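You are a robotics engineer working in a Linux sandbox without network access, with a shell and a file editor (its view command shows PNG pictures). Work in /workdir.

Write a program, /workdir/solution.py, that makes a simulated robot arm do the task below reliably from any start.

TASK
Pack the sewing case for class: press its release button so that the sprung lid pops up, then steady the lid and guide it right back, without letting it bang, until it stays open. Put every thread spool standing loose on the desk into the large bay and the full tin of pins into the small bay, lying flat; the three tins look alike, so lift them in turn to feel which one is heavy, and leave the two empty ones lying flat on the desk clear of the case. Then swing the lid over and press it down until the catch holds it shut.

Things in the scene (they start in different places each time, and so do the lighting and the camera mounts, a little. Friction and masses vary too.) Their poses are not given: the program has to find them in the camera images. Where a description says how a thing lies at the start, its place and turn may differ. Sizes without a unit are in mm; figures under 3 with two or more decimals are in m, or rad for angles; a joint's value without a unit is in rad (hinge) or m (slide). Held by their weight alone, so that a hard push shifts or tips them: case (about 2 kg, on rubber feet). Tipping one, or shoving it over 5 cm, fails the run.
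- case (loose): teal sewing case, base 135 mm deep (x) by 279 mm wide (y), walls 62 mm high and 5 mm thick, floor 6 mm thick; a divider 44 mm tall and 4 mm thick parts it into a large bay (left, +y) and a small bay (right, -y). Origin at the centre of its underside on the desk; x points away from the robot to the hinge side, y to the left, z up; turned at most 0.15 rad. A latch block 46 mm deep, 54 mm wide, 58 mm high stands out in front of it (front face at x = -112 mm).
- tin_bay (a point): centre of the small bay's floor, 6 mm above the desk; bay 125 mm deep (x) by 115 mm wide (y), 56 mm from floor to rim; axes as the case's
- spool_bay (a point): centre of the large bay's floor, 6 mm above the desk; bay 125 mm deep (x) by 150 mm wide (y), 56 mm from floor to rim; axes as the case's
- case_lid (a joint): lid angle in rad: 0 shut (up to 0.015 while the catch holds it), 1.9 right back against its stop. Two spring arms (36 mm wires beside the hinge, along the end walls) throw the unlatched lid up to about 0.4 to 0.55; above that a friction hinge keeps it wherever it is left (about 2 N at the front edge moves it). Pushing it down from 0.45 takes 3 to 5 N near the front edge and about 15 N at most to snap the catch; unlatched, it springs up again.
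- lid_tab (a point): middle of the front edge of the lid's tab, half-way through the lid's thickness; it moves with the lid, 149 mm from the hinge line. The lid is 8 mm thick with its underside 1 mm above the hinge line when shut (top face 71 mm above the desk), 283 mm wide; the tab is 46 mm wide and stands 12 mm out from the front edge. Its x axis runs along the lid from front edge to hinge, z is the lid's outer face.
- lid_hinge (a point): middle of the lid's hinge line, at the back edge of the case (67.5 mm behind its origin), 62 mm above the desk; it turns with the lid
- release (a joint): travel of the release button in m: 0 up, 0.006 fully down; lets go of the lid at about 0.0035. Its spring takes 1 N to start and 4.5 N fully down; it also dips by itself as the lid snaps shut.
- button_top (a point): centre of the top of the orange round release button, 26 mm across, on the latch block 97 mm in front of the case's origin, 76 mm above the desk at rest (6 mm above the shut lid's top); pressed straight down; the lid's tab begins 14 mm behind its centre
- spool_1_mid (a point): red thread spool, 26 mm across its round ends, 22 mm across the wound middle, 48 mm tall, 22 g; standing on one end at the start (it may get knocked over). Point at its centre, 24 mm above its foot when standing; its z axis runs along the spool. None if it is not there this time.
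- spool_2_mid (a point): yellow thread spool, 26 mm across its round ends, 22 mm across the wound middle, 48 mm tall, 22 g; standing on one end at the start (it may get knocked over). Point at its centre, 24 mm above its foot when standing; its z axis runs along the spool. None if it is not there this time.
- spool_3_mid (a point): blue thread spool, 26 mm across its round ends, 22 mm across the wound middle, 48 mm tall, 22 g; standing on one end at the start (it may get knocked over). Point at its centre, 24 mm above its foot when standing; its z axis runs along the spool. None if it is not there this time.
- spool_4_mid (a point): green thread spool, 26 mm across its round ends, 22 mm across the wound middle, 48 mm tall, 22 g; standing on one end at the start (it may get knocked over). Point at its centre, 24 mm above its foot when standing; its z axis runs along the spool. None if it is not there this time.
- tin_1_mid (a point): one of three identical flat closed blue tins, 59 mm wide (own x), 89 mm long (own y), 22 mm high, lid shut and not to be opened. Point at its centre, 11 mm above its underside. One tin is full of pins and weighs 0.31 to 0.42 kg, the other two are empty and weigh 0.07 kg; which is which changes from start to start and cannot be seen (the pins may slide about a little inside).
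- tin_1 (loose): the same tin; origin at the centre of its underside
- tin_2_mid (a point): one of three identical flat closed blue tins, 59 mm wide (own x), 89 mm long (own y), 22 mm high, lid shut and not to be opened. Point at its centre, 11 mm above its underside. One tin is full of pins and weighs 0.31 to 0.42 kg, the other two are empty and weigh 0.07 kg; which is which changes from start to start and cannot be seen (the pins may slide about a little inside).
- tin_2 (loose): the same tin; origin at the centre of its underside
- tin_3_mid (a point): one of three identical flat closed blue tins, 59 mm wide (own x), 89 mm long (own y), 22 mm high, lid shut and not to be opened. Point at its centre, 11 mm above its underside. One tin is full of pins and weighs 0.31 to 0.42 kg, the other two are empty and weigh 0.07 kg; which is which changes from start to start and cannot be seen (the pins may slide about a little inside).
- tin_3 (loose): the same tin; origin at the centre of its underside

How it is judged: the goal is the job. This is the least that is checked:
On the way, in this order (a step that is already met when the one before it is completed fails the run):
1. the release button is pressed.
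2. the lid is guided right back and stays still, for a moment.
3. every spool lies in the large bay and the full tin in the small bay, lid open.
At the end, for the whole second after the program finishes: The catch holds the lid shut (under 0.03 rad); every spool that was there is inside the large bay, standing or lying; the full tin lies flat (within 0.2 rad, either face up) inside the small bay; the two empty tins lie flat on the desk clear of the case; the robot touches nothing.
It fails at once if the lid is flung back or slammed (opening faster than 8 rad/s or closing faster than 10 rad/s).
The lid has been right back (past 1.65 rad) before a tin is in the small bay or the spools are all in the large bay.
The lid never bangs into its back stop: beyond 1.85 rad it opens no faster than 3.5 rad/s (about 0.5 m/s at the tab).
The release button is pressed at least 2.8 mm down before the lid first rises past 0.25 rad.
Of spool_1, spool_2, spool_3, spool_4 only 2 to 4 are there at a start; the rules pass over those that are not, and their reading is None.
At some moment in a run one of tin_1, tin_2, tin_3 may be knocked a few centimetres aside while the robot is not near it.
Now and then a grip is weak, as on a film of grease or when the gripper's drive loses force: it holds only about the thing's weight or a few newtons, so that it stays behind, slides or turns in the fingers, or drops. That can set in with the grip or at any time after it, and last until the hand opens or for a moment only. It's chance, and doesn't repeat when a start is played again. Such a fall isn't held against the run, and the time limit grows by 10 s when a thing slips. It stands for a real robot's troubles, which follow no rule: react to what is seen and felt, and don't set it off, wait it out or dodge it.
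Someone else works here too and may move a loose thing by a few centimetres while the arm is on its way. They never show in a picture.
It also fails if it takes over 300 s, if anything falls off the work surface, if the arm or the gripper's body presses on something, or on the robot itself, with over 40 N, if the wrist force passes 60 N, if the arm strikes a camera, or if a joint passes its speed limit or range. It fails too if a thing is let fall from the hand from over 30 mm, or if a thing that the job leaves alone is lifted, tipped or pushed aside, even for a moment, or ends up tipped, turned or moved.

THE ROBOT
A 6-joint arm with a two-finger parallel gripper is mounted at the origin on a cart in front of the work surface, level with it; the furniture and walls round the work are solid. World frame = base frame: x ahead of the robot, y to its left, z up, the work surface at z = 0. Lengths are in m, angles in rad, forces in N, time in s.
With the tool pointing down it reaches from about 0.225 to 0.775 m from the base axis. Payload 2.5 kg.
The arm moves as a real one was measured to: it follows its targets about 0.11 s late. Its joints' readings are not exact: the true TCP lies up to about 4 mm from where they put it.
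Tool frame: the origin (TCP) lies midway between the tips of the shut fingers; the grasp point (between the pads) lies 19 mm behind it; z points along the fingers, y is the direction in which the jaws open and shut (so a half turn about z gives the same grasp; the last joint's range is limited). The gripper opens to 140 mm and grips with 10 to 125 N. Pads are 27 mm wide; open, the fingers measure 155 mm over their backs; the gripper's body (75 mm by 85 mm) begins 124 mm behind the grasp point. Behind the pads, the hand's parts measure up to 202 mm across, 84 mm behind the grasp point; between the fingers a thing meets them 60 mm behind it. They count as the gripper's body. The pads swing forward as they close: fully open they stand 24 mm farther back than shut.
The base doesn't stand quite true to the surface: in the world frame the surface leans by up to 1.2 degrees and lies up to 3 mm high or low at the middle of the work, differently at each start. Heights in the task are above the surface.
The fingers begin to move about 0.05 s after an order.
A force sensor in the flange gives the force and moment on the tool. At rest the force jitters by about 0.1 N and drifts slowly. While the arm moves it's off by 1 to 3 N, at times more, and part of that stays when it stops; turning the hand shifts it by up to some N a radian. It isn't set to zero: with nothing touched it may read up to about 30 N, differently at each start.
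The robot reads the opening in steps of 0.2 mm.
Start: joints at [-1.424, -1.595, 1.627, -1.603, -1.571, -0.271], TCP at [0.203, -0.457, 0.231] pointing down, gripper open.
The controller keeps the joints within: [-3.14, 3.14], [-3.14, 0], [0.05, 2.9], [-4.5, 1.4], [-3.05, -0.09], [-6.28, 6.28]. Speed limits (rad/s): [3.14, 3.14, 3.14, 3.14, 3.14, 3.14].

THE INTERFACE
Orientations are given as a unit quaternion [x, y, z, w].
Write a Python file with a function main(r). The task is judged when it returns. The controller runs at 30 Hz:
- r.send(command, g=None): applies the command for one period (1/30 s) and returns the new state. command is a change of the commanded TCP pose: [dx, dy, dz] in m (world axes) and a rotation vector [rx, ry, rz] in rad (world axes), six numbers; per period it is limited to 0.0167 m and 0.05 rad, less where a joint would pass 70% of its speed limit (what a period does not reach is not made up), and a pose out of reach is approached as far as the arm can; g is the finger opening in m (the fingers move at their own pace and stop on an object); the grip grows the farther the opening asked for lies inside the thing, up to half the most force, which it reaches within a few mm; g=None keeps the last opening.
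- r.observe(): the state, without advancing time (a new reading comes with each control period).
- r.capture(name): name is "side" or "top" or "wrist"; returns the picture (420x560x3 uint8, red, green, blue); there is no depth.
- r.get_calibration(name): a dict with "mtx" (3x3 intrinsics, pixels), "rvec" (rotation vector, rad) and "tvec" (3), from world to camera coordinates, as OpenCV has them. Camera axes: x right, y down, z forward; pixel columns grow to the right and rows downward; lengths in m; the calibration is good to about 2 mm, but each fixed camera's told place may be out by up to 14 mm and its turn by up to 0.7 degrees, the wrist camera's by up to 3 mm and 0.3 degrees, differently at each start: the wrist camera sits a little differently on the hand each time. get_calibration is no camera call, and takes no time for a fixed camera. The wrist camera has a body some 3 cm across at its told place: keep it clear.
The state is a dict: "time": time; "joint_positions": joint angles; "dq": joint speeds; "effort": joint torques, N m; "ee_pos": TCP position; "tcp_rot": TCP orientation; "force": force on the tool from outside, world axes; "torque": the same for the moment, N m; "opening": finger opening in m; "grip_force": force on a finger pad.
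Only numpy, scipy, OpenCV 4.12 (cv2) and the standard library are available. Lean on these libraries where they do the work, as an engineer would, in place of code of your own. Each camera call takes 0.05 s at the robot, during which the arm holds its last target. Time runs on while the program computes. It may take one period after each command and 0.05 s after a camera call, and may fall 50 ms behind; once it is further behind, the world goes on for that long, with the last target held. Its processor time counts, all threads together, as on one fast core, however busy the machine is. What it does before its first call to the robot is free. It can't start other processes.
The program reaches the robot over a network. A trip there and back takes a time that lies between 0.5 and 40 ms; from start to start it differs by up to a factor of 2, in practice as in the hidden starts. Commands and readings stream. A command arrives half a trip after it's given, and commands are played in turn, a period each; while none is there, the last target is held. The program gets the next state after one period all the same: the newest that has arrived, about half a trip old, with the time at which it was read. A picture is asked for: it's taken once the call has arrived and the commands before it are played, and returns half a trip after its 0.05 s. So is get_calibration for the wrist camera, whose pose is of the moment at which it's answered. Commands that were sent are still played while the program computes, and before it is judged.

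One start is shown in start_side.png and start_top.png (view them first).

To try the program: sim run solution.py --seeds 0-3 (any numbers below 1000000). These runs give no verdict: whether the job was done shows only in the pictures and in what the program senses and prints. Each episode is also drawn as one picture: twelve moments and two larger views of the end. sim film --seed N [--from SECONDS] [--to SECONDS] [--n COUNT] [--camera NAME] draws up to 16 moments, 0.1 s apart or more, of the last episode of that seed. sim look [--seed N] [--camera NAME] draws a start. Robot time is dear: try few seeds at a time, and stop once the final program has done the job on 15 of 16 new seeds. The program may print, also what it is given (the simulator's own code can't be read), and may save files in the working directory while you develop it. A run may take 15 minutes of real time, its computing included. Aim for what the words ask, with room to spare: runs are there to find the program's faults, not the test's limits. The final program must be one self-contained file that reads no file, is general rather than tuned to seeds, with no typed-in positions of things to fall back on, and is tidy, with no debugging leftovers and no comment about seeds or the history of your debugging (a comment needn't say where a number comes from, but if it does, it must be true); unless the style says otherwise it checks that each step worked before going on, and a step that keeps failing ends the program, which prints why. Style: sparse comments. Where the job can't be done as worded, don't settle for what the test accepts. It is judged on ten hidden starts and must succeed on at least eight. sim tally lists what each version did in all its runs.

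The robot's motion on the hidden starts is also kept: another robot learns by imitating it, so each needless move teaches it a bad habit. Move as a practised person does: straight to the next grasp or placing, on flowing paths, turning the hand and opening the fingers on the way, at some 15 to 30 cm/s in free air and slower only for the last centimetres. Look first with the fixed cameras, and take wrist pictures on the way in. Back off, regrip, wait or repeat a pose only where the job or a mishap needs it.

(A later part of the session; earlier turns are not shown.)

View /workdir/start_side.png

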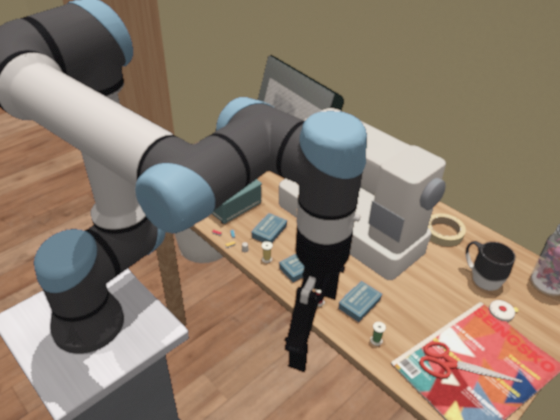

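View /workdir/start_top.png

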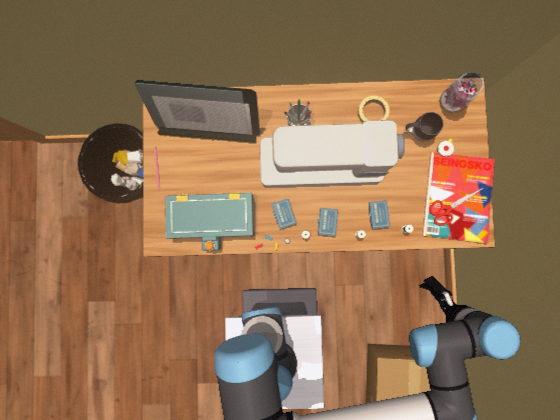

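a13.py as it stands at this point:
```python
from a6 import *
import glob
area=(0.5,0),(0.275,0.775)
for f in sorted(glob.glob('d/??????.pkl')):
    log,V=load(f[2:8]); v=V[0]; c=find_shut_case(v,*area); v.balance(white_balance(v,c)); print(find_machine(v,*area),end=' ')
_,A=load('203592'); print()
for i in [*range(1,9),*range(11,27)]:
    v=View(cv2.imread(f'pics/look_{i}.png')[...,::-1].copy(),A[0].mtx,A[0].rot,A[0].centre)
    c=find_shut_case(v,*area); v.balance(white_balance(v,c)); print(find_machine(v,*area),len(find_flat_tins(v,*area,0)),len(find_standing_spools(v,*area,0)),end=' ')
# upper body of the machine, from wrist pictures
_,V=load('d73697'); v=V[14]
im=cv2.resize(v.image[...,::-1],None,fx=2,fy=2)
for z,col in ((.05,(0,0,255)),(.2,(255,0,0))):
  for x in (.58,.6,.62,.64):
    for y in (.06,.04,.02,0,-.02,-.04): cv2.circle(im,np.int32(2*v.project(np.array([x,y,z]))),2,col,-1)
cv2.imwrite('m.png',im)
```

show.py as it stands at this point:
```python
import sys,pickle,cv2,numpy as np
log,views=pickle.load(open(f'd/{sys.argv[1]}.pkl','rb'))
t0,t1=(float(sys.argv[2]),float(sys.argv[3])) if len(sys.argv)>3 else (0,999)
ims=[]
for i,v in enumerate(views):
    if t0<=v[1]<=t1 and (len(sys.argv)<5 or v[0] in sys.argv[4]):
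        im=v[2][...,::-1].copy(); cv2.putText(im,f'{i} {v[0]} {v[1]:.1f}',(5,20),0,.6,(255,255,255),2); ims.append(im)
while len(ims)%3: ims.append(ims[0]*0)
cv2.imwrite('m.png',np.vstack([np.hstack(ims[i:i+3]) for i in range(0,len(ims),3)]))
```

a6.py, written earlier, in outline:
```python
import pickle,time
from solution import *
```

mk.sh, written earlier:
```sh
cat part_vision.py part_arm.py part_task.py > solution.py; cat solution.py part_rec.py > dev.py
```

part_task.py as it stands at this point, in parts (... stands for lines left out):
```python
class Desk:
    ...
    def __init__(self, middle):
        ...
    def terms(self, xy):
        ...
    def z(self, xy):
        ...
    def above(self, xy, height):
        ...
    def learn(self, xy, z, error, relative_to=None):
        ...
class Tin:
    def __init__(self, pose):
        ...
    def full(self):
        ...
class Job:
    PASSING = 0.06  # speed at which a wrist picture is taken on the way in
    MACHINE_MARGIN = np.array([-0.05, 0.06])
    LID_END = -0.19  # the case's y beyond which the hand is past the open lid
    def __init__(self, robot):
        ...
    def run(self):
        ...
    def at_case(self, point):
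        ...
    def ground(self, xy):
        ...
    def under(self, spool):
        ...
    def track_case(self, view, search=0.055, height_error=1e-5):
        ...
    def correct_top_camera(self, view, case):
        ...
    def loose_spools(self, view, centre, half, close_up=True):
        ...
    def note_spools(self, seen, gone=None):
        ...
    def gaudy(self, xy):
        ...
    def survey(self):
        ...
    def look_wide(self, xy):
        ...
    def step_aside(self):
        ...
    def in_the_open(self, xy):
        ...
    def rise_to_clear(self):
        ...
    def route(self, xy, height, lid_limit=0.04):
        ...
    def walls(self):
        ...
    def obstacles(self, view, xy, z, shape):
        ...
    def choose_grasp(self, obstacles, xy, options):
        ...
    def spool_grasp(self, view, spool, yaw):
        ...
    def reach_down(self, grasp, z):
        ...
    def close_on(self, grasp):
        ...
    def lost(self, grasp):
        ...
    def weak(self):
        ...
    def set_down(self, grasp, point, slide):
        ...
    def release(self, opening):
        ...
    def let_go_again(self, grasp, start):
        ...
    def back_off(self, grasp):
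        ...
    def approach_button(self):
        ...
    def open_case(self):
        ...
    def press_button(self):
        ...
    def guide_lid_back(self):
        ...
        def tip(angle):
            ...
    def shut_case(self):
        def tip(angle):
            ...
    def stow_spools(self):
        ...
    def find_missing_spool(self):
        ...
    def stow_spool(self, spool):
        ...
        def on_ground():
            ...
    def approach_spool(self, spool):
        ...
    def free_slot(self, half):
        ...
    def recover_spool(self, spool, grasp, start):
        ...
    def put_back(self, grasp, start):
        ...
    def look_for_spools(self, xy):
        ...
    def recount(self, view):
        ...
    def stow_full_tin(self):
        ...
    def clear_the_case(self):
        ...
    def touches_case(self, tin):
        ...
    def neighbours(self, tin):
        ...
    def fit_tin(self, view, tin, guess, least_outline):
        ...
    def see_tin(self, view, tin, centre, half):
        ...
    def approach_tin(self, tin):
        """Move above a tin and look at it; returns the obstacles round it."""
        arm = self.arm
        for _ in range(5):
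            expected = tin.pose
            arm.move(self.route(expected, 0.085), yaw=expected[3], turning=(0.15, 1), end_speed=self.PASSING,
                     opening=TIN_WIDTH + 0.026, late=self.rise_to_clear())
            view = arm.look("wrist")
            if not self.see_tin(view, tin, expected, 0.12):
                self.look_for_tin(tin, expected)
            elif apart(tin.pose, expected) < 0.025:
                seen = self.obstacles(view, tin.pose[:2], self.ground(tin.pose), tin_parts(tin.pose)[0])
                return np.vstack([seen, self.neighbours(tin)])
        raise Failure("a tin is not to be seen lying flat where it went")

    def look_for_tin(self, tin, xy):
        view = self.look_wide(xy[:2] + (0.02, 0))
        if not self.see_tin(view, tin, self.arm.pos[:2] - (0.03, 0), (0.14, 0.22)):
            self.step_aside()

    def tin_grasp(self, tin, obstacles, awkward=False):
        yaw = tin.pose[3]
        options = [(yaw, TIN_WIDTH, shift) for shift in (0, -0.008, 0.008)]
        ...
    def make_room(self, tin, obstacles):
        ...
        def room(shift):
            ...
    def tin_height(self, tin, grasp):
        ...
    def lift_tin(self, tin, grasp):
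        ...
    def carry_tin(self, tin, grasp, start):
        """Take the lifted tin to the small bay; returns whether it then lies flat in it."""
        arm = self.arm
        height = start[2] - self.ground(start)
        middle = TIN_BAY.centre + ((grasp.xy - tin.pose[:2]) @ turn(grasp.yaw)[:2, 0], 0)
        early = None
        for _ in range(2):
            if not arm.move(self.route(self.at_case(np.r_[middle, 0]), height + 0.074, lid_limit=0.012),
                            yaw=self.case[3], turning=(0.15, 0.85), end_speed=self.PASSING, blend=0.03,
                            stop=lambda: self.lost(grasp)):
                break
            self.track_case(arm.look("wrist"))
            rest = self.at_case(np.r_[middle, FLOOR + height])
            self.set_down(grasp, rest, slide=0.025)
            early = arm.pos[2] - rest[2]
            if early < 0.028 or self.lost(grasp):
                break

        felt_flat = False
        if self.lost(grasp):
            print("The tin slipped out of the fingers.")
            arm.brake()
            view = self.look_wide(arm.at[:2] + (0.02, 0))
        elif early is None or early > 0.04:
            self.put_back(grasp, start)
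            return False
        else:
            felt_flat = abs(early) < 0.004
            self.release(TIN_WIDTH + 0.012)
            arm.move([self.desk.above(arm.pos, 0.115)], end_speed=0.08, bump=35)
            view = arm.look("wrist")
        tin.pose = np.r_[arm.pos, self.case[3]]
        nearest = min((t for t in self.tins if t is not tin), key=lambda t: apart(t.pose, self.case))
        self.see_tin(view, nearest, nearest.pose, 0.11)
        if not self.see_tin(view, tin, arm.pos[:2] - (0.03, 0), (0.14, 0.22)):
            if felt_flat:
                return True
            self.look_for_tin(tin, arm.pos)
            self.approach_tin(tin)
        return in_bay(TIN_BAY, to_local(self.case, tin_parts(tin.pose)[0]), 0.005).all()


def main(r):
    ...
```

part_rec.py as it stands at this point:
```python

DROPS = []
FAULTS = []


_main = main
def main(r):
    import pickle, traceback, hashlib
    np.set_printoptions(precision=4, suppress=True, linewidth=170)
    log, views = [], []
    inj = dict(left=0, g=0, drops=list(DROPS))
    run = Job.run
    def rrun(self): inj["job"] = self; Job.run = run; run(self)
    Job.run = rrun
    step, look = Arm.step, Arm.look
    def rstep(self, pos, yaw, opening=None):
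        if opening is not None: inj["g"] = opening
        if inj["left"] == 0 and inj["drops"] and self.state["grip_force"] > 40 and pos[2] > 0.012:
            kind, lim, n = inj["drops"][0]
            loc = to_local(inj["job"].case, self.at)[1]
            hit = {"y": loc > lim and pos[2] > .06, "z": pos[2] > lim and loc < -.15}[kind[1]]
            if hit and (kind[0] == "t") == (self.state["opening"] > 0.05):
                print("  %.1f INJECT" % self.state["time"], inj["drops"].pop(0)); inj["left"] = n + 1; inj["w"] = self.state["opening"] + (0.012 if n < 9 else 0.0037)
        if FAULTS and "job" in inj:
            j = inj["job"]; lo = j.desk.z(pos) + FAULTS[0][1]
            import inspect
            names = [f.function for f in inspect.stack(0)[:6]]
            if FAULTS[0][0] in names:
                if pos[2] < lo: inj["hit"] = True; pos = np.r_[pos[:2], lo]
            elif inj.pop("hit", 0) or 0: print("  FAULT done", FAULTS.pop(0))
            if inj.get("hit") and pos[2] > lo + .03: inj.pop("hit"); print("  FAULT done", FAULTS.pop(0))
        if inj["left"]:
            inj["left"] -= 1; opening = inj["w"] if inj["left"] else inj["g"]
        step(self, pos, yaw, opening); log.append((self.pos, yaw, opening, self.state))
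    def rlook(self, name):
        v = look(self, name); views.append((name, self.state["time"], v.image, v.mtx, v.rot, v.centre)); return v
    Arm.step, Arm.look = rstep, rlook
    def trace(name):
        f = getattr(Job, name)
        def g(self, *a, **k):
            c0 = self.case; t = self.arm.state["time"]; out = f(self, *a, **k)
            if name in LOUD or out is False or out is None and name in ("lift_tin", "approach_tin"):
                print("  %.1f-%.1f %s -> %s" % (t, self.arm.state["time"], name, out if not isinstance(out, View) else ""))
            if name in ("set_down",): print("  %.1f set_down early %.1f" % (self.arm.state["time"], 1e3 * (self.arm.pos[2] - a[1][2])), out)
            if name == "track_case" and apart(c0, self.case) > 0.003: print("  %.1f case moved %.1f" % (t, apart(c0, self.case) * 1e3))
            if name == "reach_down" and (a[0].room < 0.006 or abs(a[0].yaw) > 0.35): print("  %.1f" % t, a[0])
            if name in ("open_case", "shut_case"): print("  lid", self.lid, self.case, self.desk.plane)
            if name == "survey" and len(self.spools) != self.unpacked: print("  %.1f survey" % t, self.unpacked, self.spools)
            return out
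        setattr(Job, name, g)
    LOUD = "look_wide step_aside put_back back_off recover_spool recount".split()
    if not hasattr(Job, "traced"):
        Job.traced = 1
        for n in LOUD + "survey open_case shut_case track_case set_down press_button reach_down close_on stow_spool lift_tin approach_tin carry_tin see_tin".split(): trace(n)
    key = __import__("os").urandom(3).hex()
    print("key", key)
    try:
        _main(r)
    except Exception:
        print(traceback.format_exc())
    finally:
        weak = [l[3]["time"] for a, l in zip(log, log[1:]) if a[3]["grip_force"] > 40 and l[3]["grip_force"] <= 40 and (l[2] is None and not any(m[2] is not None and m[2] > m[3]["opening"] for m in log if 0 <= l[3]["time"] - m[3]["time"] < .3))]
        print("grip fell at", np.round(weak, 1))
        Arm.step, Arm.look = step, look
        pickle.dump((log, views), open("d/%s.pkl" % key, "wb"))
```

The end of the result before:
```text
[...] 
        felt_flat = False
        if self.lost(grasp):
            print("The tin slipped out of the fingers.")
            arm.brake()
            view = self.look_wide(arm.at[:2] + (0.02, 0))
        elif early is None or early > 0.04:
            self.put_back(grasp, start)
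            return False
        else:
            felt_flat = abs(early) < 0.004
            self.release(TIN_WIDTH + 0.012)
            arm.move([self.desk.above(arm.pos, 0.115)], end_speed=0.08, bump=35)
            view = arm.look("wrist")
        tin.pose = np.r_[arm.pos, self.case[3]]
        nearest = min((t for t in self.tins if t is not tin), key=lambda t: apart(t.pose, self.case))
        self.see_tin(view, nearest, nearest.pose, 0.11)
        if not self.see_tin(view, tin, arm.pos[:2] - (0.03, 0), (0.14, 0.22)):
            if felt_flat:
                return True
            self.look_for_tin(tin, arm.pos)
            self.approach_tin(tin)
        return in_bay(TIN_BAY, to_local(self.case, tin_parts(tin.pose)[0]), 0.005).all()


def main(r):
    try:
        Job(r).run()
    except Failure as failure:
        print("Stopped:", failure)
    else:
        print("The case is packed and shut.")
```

```bash
cd /workdir; python3 - <<'E'
s=open('part_task.py').read()
def rep(a,b):
    global s
    assert s.count(a)==1,a
    s=s.replace(a,b)
a=s.index("        tin.pose = np.r_[arm.pos, self.case[3]]"); b=s.index("\n\ndef main")
s=s[:a]+'''        tin.pose = np.r_[self.at_case(np.r_[TIN_BAY.centre, 0]) if felt_flat else arm.pos, self.case[3]]
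        if not self.see_tin(view, tin, arm.pos[:2] - (0.03, 0), (0.14, 0.22)) and not felt_flat:
            self.look_for_tin(tin, arm.pos)
        if not in_bay(TIN_BAY, to_local(self.case, tin_parts(tin.pose)[0]), 0.005).all():
            return False
        nearest = min((t for t in self.tins if t is not tin), key=lambda t: apart(t.pose, self.case))
        self.see_tin(view, nearest, nearest.pose, 0.11)
        return True
'''+s[b:]
rep('''(0.14, 0.22)):
            self.step_aside()
''','''(0.14, 0.22)):
            last_seen = tin.pose
            self.step_aside()
            if tin.pose is last_seen:
                raise Failure("a tin is not to be seen lying flat where it went")
''')
rep('''        raise Failure("a tin is not to be seen lying flat where it went")

    def look_for_tin''','''        raise Failure("a tin is never where it was last seen")

    def look_for_tin''')
open('part_task.py','w').write(s)
s=open('part_rec.py').read()
s=s.replace('recover_spool recount"','recover_spool recount make_room"')
open('part_rec.py','w').write(s)
E
sh mk.sh; python3 a13.py | tail -1; echo; sim run dev.py --seeds 201,203 2>&1 | tail -70
```

```text
[0.561 0.013] 3 2 [0.597 0.037] 3 3 [0.589 0.029] 3 3 [0.585 0.021] 3 2 [0.561 0.041] 3 4 [0.577 0.029] 3 3 [0.577 0.029] 3 4 [0.593 0.049] 3 3 [0.573 0.037] 3 3 [0.577 0.009] 3 4 [0.585 0.049] 3 3 [0.553 0.021] 3 3 [0.569 0.029] 3 4 [0.593 0.021] 3 3 [0.565 0.029] 3 2 [0.577 0.021] 4 2 [0.581 0.017] 3 4 [0.593 0.025] 3 4 [0.573 0.013] 3 2 [0.577 0.033] 3 3 [0.581 0.041] 3 3 [0.553 0.033] 3 3 [0.553 0.021] 3 4 [0.577 0.041] 3 4 
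      45.8-46.3 reach_down -> False
      45.8 Grasp(xy=array([ 0.5603, -0.3171]), yaw=np.float64(-0.041869459759407424), width=0.059, opening=0.06899999999999999, room=np.float64(-0.0018743914582099383))
    No hold; backing off.
      46.3-46.7 back_off -> None
      45.8-46.7 make_room -> True
    The tin is hemmed in; moving it into the open.
      47.0-47.5 reach_down -> False
      47.0 Grasp(xy=array([ 0.5595, -0.3171]), yaw=np.float64(-0.045155034635128204), width=0.059, opening=0.06899999999999999, room=np.float64(-0.0019461147265970313))
    No hold; backing off.
      47.5-47.8 back_off -> None
      47.0-47.8 make_room -> True
    The tin is hemmed in; moving it into the open.
      48.1-48.6 reach_down -> False
      48.1 Grasp(xy=array([ 0.5603, -0.3173]), yaw=np.float64(-0.04175463075985148), width=0.059, opening=0.06899999999999999, room=np.float64(-0.0018718928923715725))
    No hold; backing off.
      48.6-48.9 back_off -> None
      48.1-48.9 make_room -> True
    The tin is hemmed in; moving it into the open.
      49.2-49.7 reach_down -> False
      49.2 Grasp(xy=array([ 0.5596, -0.3168]), yaw=np.float64(-0.03892822487292145), width=0.059, opening=0.06899999999999999, room=np.float64(-0.0018105661978110518))
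    No hold; backing off.
      49.7-50.1 back_off -> None
      49.2-50.1 make_room -> True
    The tin is hemmed in; moving it into the open.
      50.4-50.9 reach_down -> False
      50.4 Grasp(xy=array([ 0.5602, -0.317 ]), yaw=np.float64(-0.04655671835597017), width=0.059, opening=0.06899999999999999, room=np.float64(-0.0019768496783566653))
    No hold; backing off.
      50.9-51.2 back_off -> None
      50.4-51.2 make_room -> True
    The tin is hemmed in; moving it into the open.
      51.5-52.0 reach_down -> False
      51.5 Grasp(xy=array([ 0.5595, -0.3171]), yaw=np.float64(-0.04449054003040392), width=0.059, opening=0.06899999999999999, room=np.float64(-0.0019315727653340178))
    No hold; backing off.
      52.0-52.3 back_off -> None
      51.5-52.3 make_room -> True
    The tin is hemmed in; moving it into the open.
      52.6-53.1 reach_down -> False
      52.6 Grasp(xy=array([ 0.5603, -0.3171]), yaw=np.float64(-0.03984991590351208), width=0.059, opening=0.06899999999999999, room=np.float64(-0.0018305282640883047))
    No hold; backing off.
      53.1-53.5 back_off -> None
      52.6-53.5 make_room -> True
    Stopped: the full tin cannot be got into its bay
    grip fell at [35.9]
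seed 203: ran (49.66 s, 0.13 s of it while the program computed)
  peaks (forces smoothed over 0.04 s; joint_speed as a share of its limit): {'wrist_N': 51.53, 'joint_speed': 0.58}; upsets: ['spool_1 was moved 23 mm at 8.8 s', 'tin_3 knocked at 15.7 s']
  printed:
    key 2365ba
      3.3 case moved 23.6
      6.8 case moved 3.2
    The lid stands at 1.89 rad.
      lid 1.8902564102564103 [ 0.5104  0.2056 -0.005  -0.0799] [ 0.0003 -0.0001  0.0008]
      13.8 set_down early -3.2 True
      22.4 set_down early -0.7 True
      26.1 Grasp(xy=array([ 0.386, -0.451]), yaw=np.float64(0.5999999999999999), width=0.026, opening=0.052, room=np.float64(0.007457811800485064))
      32.2 set_down early -2.5 True
    All 3 spools are in the large bay.
    The grip is weak; gripping again.
      36.5-37.1 close_on -> False
    No hold; backing off.
      37.1-37.9 back_off -> None
      34.6-37.9 lift_tin -> None
    This tin weighs 4.0 N.
      42.5 set_down early 1.2 True
      43.4-43.4 see_tin -> False
      lid 0.0 [ 0.5119  0.2051 -0.0049 -0.083 ] [ 0.0038  0.0072 -0.0086]
    The case is packed and shut.
    grip fell at [35.8]
seed 201 drawn, picture: /workdir/pics/film_33_201.png
seed 203 drawn, picture: /workdir/pics/film_33_203.png
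2 run
```

```bash
cd /workdir; cat tr.py; K=$(ls -t d | head -2 | cut -c1-6 | grep -v 2365ba); echo $K; python3 show.py $K 33 47 wrist; python3 tr.py 2365ba 34.4 38 1 | cut -c1-170; python3 - <<E
from a6 import *
for k in ('2365ba','$K'):
    log,V=load(k); f=np.array([l[3]['force'] for l in log]); t=np.array([l[3]['time'] for l in log]); n=np.linalg.norm(f-f[0],axis=1); print(k,f[0],[(round(t[i],1),round(n[i])) for i in np.where(n>20)[0]])
E
```

View /workdir/m.png

```text
import sys,pickle,numpy as np
np.set_printoptions(precision=1,suppress=True,linewidth=170,floatmode='fixed')
log,views=pickle.load(open(f'd/{sys.argv[1]}.pkl','rb'))
t0,t1=float(sys.argv[2]),float(sys.argv[3]); k=int(sys.argv[4]) if len(sys.argv)>4 else 1
L=[l for l in log if t0<=l[3]['time']<=t1]; f0=np.mean([l[3]['force'] for l in L[:3]],0)
for p,y,g,s in L[::k]: print('%.2f'%s['time'],'cz %.1f'%(p[2]*1e3),s['ee_pos']*1e3,s['force']-f0,s['torque']*100,'%.1f %.0f'%(s['opening']*1e3,s['grip_force']),s['effort'][1:3]*10)
9d7a6d
34.42 cz 98.0 [496.4 -48.0 103.5] [-0.2 -0.1  0.2] [-105.9  -33.1  -21.2] 85.0 0 [-239.3 -204.5]
34.45 cz 95.4 [496.5 -54.0 102.0] [-0.1  0.0 -0.1] [-105.2  -31.1  -21.2] 85.0 0 [-237.9 -201.9]
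34.48 cz 92.5 [496.5 -59.1 100.3] [ 0.3  0.1 -0.1] [-105.2  -30.7  -23.5] 85.0 0 [-239.9 -199.5]
34.52 cz 89.4 [496.4 -63.3  98.1] [-0.3  0.4 -0.4] [-105.1  -31.5  -20.6] 85.0 0 [-242.9 -199.7]
34.55 cz 87.0 [496.5 -66.6  95.7] [ 0.6 -0.2 -0.9] [-106.3  -30.1  -20.9] 85.0 0 [-248.2 -199.0]
34.65 cz 84.7 [496.2 -71.2  88.9] [ 0.6  1.4 -1.9] [-99.1 -29.7 -22.4] 85.0 0 [-287.9 -243.6]
34.68 cz 81.5 [496.1 -71.7  87.7] [ 0.6  1.6 -1.1] [-94.7 -33.3 -21.9] 85.0 0 [-255.9 -197.3]
34.72 cz 77.4 [496.1 -71.9  86.3] [ 1.2  1.3 -0.4] [-93.0 -36.5 -21.7] 85.0 0 [-236.0 -169.4]
34.75 cz 72.7 [495.8 -72.0  84.3] [0.9 1.3 0.0] [-94.7 -35.4 -23.0] 85.0 0 [-226.6 -164.8]
34.78 cz 67.8 [495.2 -71.9  81.4] [ 0.9  0.8 -0.5] [-91.1 -37.5 -22.7] 85.0 0 [-221.1 -171.1]
34.82 cz 62.9 [494.4 -71.7  77.7] [0.6 0.5 0.4] [-92.0 -32.0 -20.7] 85.0 0 [-221.6 -187.8]
34.85 cz 57.9 [493.6 -71.4  73.4] [ 0.4  0.7 -0.6] [-90.2 -33.2 -19.3] 85.0 0 [-227.3 -203.6]
34.88 cz 53.0 [492.9 -71.2  68.9] [ 0.2  2.5 -1.6] [-91.4 -30.0 -18.4] 85.0 0 [-226.4 -212.3]
34.92 cz 48.0 [492.2 -71.0  64.1] [-0.4  1.9 -1.2] [-90.3 -31.5 -22.4] 85.0 0 [-228.9 -217.1]
34.95 cz 43.1 [491.8 -70.9  59.3] [ 0.3  1.9 -0.5] [-91.1 -29.9 -19.4] 85.0 0 [-231.6 -218.3]
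34.98 cz 38.1 [491.5 -70.8  54.4] [ 0.6  1.1 -0.9] [-90.6 -29.2 -18.1] 85.0 0 [-236.7 -216.0]
35.02 cz 33.2 [491.3 -70.8  49.5] [ 0.3  1.1 -0.6] [-91.1 -33.4 -18.8] 85.0 0 [-241.7 -212.6]
35.05 cz 28.2 [491.2 -70.7  44.5] [ 0.3  1.5 -2.1] [-90.1 -31.8 -19.3] 85.0 0 [-245.6 -209.7]
35.08 cz 23.9 [491.2 -70.7  39.6] [ 0.2  1.0 -1.6] [-91.1 -32.5 -19.1] 85.0 0 [-250.3 -208.5]
35.12 cz 20.4 [491.1 -70.7  34.7] [ 0.2  1.1 -2.0] [-91.1 -32.7 -19.2] 85.0 0 [-262.8 -214.1]
35.15 cz 17.8 [491.1 -70.7  30.0] [-0.0  1.3 -1.3] [-90.2 -32.6 -19.1] 85.0 0 [-279.2 -222.6]
35.18 cz 15.8 [491.0 -70.7  25.8] [-0.1  1.2 -1.0] [-92.9 -33.6 -19.7] 85.0 0 [-291.7 -228.1]
35.22 cz 13.8 [490.9 -70.6  22.2] [ 0.2  0.7 -1.4] [-89.8 -33.9 -20.7] 85.0 0 [-293.6 -226.1]
35.25 cz 11.8 [490.8 -70.6  19.3] [ 0.0  1.3 -1.6] [-92.2 -32.3 -20.0] 85.0 0 [-285.0 -216.9]
35.28 cz 9.9 [490.9 -70.6  16.8] [ 0.9  1.0 -2.1] [-89.3 -30.6 -20.1] 85.0 0 [-275.8 -208.0]
35.32 cz 8.0 [490.9 -70.6  14.6] [ 1.0  0.9 -1.0] [-90.7 -31.5 -17.5] 85.0 0 [-270.1 -202.2]
35.35 cz 6.8 [491.0 -70.7  12.5] [-0.0  1.8 -0.6] [-92.8 -31.7 -20.0] 85.0 0 [-270.3 -200.8]
35.38 cz 6.2 [490.9 -70.7  10.6] [-0.4  1.3 -0.9] [-91.8 -34.1 -20.9] 85.0 0 [-282.0 -207.3]
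35.42 cz 6.2 [490.9 -70.6   9.0] [ 0.5  1.5 -0.8] [-90.7 -32.8 -19.6] 85.0 0 [-285.0 -210.3]
35.45 cz 6.2 [490.9 -70.7   7.8] [ 0.0  1.8 -1.4] [-93.1 -33.8 -20.2] 84.1 0 [-293.6 -212.6]
35.48 cz 6.2 [490.9 -70.6   7.0] [ 0.1  1.3 -2.3] [-91.0 -33.6 -19.3] 77.0 0 [-287.6 -209.1]
35.52 cz 6.2 [490.9 -70.6   6.5] [ 0.2  1.5 -2.2] [-90.9 -33.9 -18.3] 68.9 0 [-279.4 -202.6]
35.55 cz 6.2 [490.9 -70.6   6.3] [ 0.2  1.9 -1.9] [-91.4 -33.7 -19.3] 60.7 0 [-273.6 -198.1]
35.58 cz 6.2 [491.3 -70.9   6.7] [0.8 2.3 5.4] [-95.3 -46.0 -20.5] 56.0 63 [-113.6 -114.8]
35.62 cz 6.2 [491.4 -70.9   6.8] [-2.5  2.0 10.2] [-66.9  43.7 -17.7] 56.0 64 [-222.6 -164.3]
35.65 cz 6.2 [491.4 -70.9   6.8] [-2.8  2.5 10.2] [-58.3  52.7 -18.1] 56.0 64 [-219.0 -163.0]
35.68 cz 6.8 [491.4 -70.9   6.8] [-2.8  2.3  9.9] [-59.9  51.5 -18.1] 56.0 64 [-220.9 -164.1]
35.72 cz 7.9 [491.4 -70.9   6.8] [-0.9  1.7  5.1] [-83.7 -11.4 -19.0] 56.0 64 [-242.6 -175.1]
35.75 cz 10.0 [491.3 -70.8   6.9] [ 0.7  1.7 -3.0] [-110.0  -55.9  -19.4] 56.0 63 [-290.5 -204.6]
35.78 cz 12.9 [490.9 -70.7   7.2] [-0.4  1.2 -5.4] [-96.7 -36.0 -17.8] 56.0 62 [-321.5 -235.3]
35.82 cz 16.2 [490.7 -70.6   8.3] [ 0.1  1.1 -4.6] [-106.0  -38.3  -18.4] 57.4 31 [-321.8 -236.0]
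35.85 cz 19.4 [490.7 -70.6  10.1] [ 0.1  0.9 -4.4] [-98.7 -34.7 -19.8] 58.0 20 [-308.0 -225.9]
35.88 cz 22.3 [490.7 -70.6  12.6] [-0.2  1.9 -3.4] [-91.8 -33.5 -19.7] 58.0 18 [-293.0 -217.6]
35.92 cz 24.4 [490.8 -70.6  15.4] [-0.4  2.2 -2.5] [-81.4 -32.0 -20.9] 58.0 16 [-275.7 -208.1]
35.95 cz 25.5 [490.9 -70.6  18.3] [ 0.4  1.7 -3.1] [-67.0 -29.4 -17.7] 58.0 16 [-254.8 -195.3]
35.98 cz 26.2 [491.0 -70.6  20.9] [ 0.5  2.4 -1.8] [-72.3 -30.0 -19.3] 58.0 14 [-237.8 -184.1]
36.02 cz 26.2 [491.1 -70.6  22.9] [ 0.5  1.9 -1.0] [-72.7 -31.0 -18.2] 58.0 11 [-233.7 -181.7]
36.05 cz 25.5 [491.2 -70.8  24.4] [ 0.4 -0.6 -0.9] [-153.3  -40.8  -20.1] 50.2 1 [-222.4 -166.0]
36.08 cz 24.4 [491.3 -70.9  25.3] [-0.1  1.0 -1.0] [-94.2 -35.8 -20.2] 43.7 0 [-224.1 -171.3]
36.12 cz 22.8 [491.3 -70.8  25.5] [-0.2  1.6 -0.7] [-89.9 -34.2 -20.1] 43.0 0 [-229.3 -177.9]
36.15 cz 21.1 [491.3 -70.8  25.1] [-0.5  1.0 -0.4] [-85.0 -32.6 -19.5] 43.0 1 [-231.5 -179.3]
36.18 cz 19.5 [491.5 -70.8  24.6] [-9.2  3.4 35.8] [103.6 291.9  -0.4] 43.0 19 [-89.0 -98.4]
36.22 cz 24.9 [492.2 -71.0  24.3] [-13.2   6.2  59.0] [208.1 453.4   4.0] 43.0 30 [-10.7 -40.6]
36.25 cz 24.9 [492.8 -71.1  24.5] [-9.8  4.4 47.9] [142.2 341.3  -2.5] 43.0 25 [-63.0 -85.4]
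36.28 cz 24.9 [492.7 -71.2  24.9] [ 2.1 -3.6  6.4] [-213.5  -68.4  -23.4] 43.9 3 [-187.7 -140.9]
36.32 cz 24.9 [492.1 -71.0  24.8] [ 0.1  2.3 -1.2] [-92.2 -28.5 -19.0] 50.9 0 [-274.6 -207.5]
36.35 cz 24.9 [491.7 -70.9  24.7] [-0.5  1.6 -1.6] [-88.8 -30.8 -20.4] 59.2 0 [-265.2 -201.7]
36.38 cz 24.9 [491.6 -70.8  24.8] [ 0.1  1.7 -1.1] [-90.3 -32.5 -20.2] 67.5 0 [-260.9 -197.5]
36.42 cz 24.9 [491.6 -70.8  24.9] [ 0.2  1.8 -1.1] [-90.3 -31.7 -20.0] 75.8 0 [-260.5 -197.6]
36.45 cz 24.9 [491.6 -70.8  24.9] [-0.2  1.8 -0.8] [-93.2 -32.9 -19.4] 83.3 0 [-260.5 -198.5]
36.48 cz 24.9 [491.6 -70.8  24.9] [ 0.1  1.7 -1.2] [-92.8 -33.4 -19.2] 84.8 0 [-260.8 -199.1]
36.52 cz 24.9 [491.6 -70.8  24.9] [ 0.0  1.7 -1.4] [-93.2 -33.9 -20.1] 84.1 0 [-260.7 -199.5]
36.55 cz 24.9 [491.5 -70.8  24.9] [ 0.1  1.7 -1.4] [-93.8 -33.1 -18.4] 77.0 0 [-261.5 -200.1]
36.58 cz 24.9 [491.5 -70.8  24.9] [ 0.4  2.0 -1.6] [-92.7 -33.0 -19.2] 68.9 0 [-261.3 -200.4]
36.62 cz 24.9 [491.5 -70.8  24.9] [ 0.3  1.7 -1.5] [-93.1 -32.4 -17.8] 60.7 0 [-261.6 -200.5]
36.65 cz 24.9 [491.5 -70.8  24.9] [ 0.6  1.8 -1.5] [-91.2 -33.4 -19.1] 52.2 0 [-261.4 -200.3]
36.68 cz 24.9 [491.5 -70.8  24.9] [-1.1  5.2  4.2] [ 48.1   3.4 -17.5] 44.6 3 [-260.1 -199.1]
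36.72 cz 24.9 [491.7 -70.7  25.1] [-0.1  1.6  2.3] [-88.1 -12.2 -17.7] 43.2 4 [-238.2 -183.3]
36.75 cz 24.9 [491.7 -70.8  25.1] [0.4 2.0 1.5] [-73.0 -26.2 -19.7] 43.2 3 [-250.5 -190.6]
36.78 cz 24.9 [491.7 -70.8  25.1] [0.1 2.2 1.6] [-76.6 -23.9 -18.7] 43.2 4 [-249.3 -191.2]
36.82 cz 24.9 [491.7 -70.8  25.1] [0.2 2.3 1.5] [-77.3 -24.6 -18.4] 43.2 3 [-249.3 -191.2]
36.85 cz 24.9 [491.7 -70.8  25.1] [0.3 2.3 1.7] [-75.9 -24.6 -19.7] 43.2 3 [-249.3 -191.1]
36.88 cz 24.9 [491.7 -70.8  25.1] [0.2 2.2 1.7] [-75.8 -26.0 -18.2] 43.2 3 [-249.4 -191.1]
36.92 cz 24.9 [491.7 -70.8  25.1] [0.2 2.0 1.7] [-76.7 -24.9 -18.7] 43.2 3 [-249.3 -191.2]
36.95 cz 24.9 [491.7 -70.8  25.1] [0.2 2.2 1.8] [-74.2 -24.8 -18.9] 43.2 3 [-249.3 -191.1]
36.98 cz 24.9 [491.7 -70.8  25.1] [0.4 2.2 1.5] [-76.4 -25.2 -19.2] 43.2 3 [-249.3 -191.1]
37.02 cz 24.9 [491.7 -70.8  25.1] [0.3 2.5 1.6] [-75.3 -26.2 -19.1] 43.2 3 [-249.4 -191.0]
37.05 cz 24.9 [491.7 -70.8  25.1] [0.1 2.0 1.8] [-76.0 -23.8 -20.2] 43.2 3 [-249.3 -191.1]
37.08 cz 24.9 [491.7 -70.8  25.1] [0.1 2.2 1.7] [-74.8 -24.4 -19.3] 43.2 3 [-249.4 -191.1]
37.12 cz 24.9 [491.7 -70.8  25.1] [-0.0  2.1  1.6] [-74.1 -26.1 -19.1] 43.2 3 [-249.2 -191.1]
37.15 cz 24.9 [491.7 -70.8  25.1] [0.3 2.1 1.7] [-76.2 -24.6 -18.5] 43.2 3 [-249.2 -191.0]
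37.18 cz 24.9 [491.7 -70.8  25.1] [ 0.9  0.9 -0.1] [-115.3  -35.3  -19.5] 44.1 0 [-251.0 -192.6]
37.22 cz 24.9 [491.6 -70.8  25.0] [ 0.3  1.8 -1.1] [-91.5 -30.8 -19.5] 51.1 0 [-262.9 -202.0]
37.25 cz 24.9 [491.5 -70.8  24.9] [ 0.3  2.1 -1.0] [-91.9 -31.4 -20.4] 59.2 0 [-262.7 -201.7]
37.28 cz 24.9 [491.5 -70.8  24.9] [ 0.1  1.9 -0.5] [-92.7 -32.4 -18.7] 67.5 0 [-262.0 -200.9]
37.32 cz 24.9 [491.5 -70.8  24.9] [ 0.2  1.6 -0.8] [-94.1 -32.3 -19.6] 76.0 0 [-261.7 -200.7]
37.35 cz 24.9 [491.5 -70.8  24.9] [ 0.1  1.7 -0.6] [-94.2 -32.8 -18.9] 83.3 0 [-261.2 -200.1]
37.38 cz 25.6 [491.5 -70.8  24.9] [ 0.0  2.0 -1.1] [-93.1 -32.2 -19.9] 84.8 0 [-262.6 -201.1]
37.42 cz 26.6 [491.5 -70.8  25.0] [-0.1  1.6 -1.1] [-92.4 -32.4 -20.3] 85.0 0 [-273.1 -209.3]
37.45 cz 28.7 [491.4 -70.8  25.2] [ 0.5  1.8 -1.3] [-93.5 -32.0 -18.0] 85.0 0 [-280.5 -215.2]
37.48 cz 31.6 [491.4 -70.8  25.8] [ 0.9  1.8 -1.8] [-91.0 -30.3 -17.5] 85.0 0 [-292.3 -224.7]
37.52 cz 35.4 [491.3 -70.7  27.0] [ 0.0  1.6 -2.2] [-92.3 -33.2 -19.4] 85.0 0 [-299.6 -231.7]
37.55 cz 40.0 [491.3 -70.7  29.0] [-0.3  1.8 -2.0] [-89.7 -33.2 -17.8] 85.0 0 [-302.2 -235.7]
37.58 cz 45.4 [491.2 -70.7  31.7] [-0.1  0.7 -1.6] [-90.9 -32.5 -19.4] 85.0 0 [-302.3 -238.8]
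37.62 cz 51.7 [491.2 -70.7  35.2] [-0.2  0.6 -2.9] [-90.0 -32.8 -18.5] 85.0 0 [-300.7 -241.6]
37.65 cz 58.8 [491.3 -70.7  39.6] [ 0.1  1.6 -2.0] [-92.1 -32.5 -19.7] 85.0 0 [-298.1 -244.5]
37.68 cz 66.5 [491.3 -70.7  44.7] [-0.7  1.8 -2.2] [-89.7 -34.6 -21.3] 85.0 0 [-294.4 -247.4]
37.72 cz 73.5 [491.3 -70.7  50.7] [ 0.0  1.8 -2.6] [-90.1 -32.3 -19.2] 85.0 0 [-284.3 -244.9]
37.75 cz 79.7 [491.4 -70.8  57.4] [ 0.2  2.0 -1.8] [-89.7 -30.6 -18.0] 85.0 0 [-259.5 -226.9]
37.78 cz 85.0 [491.6 -70.8  64.3] [-0.5  2.2 -1.5] [-89.7 -33.1 -20.2] 85.0 0 [-236.1 -207.7]
37.82 cz 89.5 [491.7 -70.9  70.9] [-0.0  2.2 -0.9] [-88.4 -31.8 -18.5] 85.0 0 [-220.9 -195.1]
37.85 cz 93.1 [491.8 -70.9  77.1] [-0.3  2.1 -1.1] [-91.7 -33.9 -19.4] 85.0 0 [-212.5 -188.1]
37.88 cz 90.3 [491.8 -71.0  82.5] [ 0.3  1.5 -0.6] [-92.1 -31.3 -18.0] 85.0 0 [-201.4 -171.9]
37.92 cz 88.1 [492.0 -71.0  86.8] [0.1 1.4 1.2] [-90.2 -35.4 -19.0] 85.0 0 [-142.7  -97.2]
2365ba [-10.5157  20.6396   7.4846] [(np.float64(4.2), 26), (np.float64(4.3), 27), (np.float64(36.2), 38), (np.float64(36.2), 62), (np.float64(36.2), 50), (np.float64(47.5), 21), (np.float64(47.5), 26), (np.float64(47.5), 23)]
9d7a6d [ 2.1716 13.6842  3.6337] [(np.float64(4.3), 20), (np.float64(13.8), 22), (np.float64(13.8), 29), (np.float64(32.2), 20), (np.float64(36.3), 34), (np.float64(36.3), 41), (np.float64(36.3), 24), (np.float64(38.1), 22), (np.float64(40.5), 34), (np.float64(40.6), 50), (np.float64(40.6), 21), (np.float64(42.9), 22), (np.float64(42.9), 29), (np.float64(44.1), 36), (np.float64(45.2), 24), (np.float64(45.2), 38), (np.float64(46.3), 40), (np.float64(47.5), 33), (np.float64(47.5), 46), (np.float64(48.6), 22), (np.float64(48.6), 41), (np.float64(49.7), 34), (np.float64(50.8), 24), (np.float64(50.8), 42), (np.float64(52.0), 30), (np.float64(52.0), 42), (np.float64(53.1), 21), (np.float64(53.1), 41)]
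```

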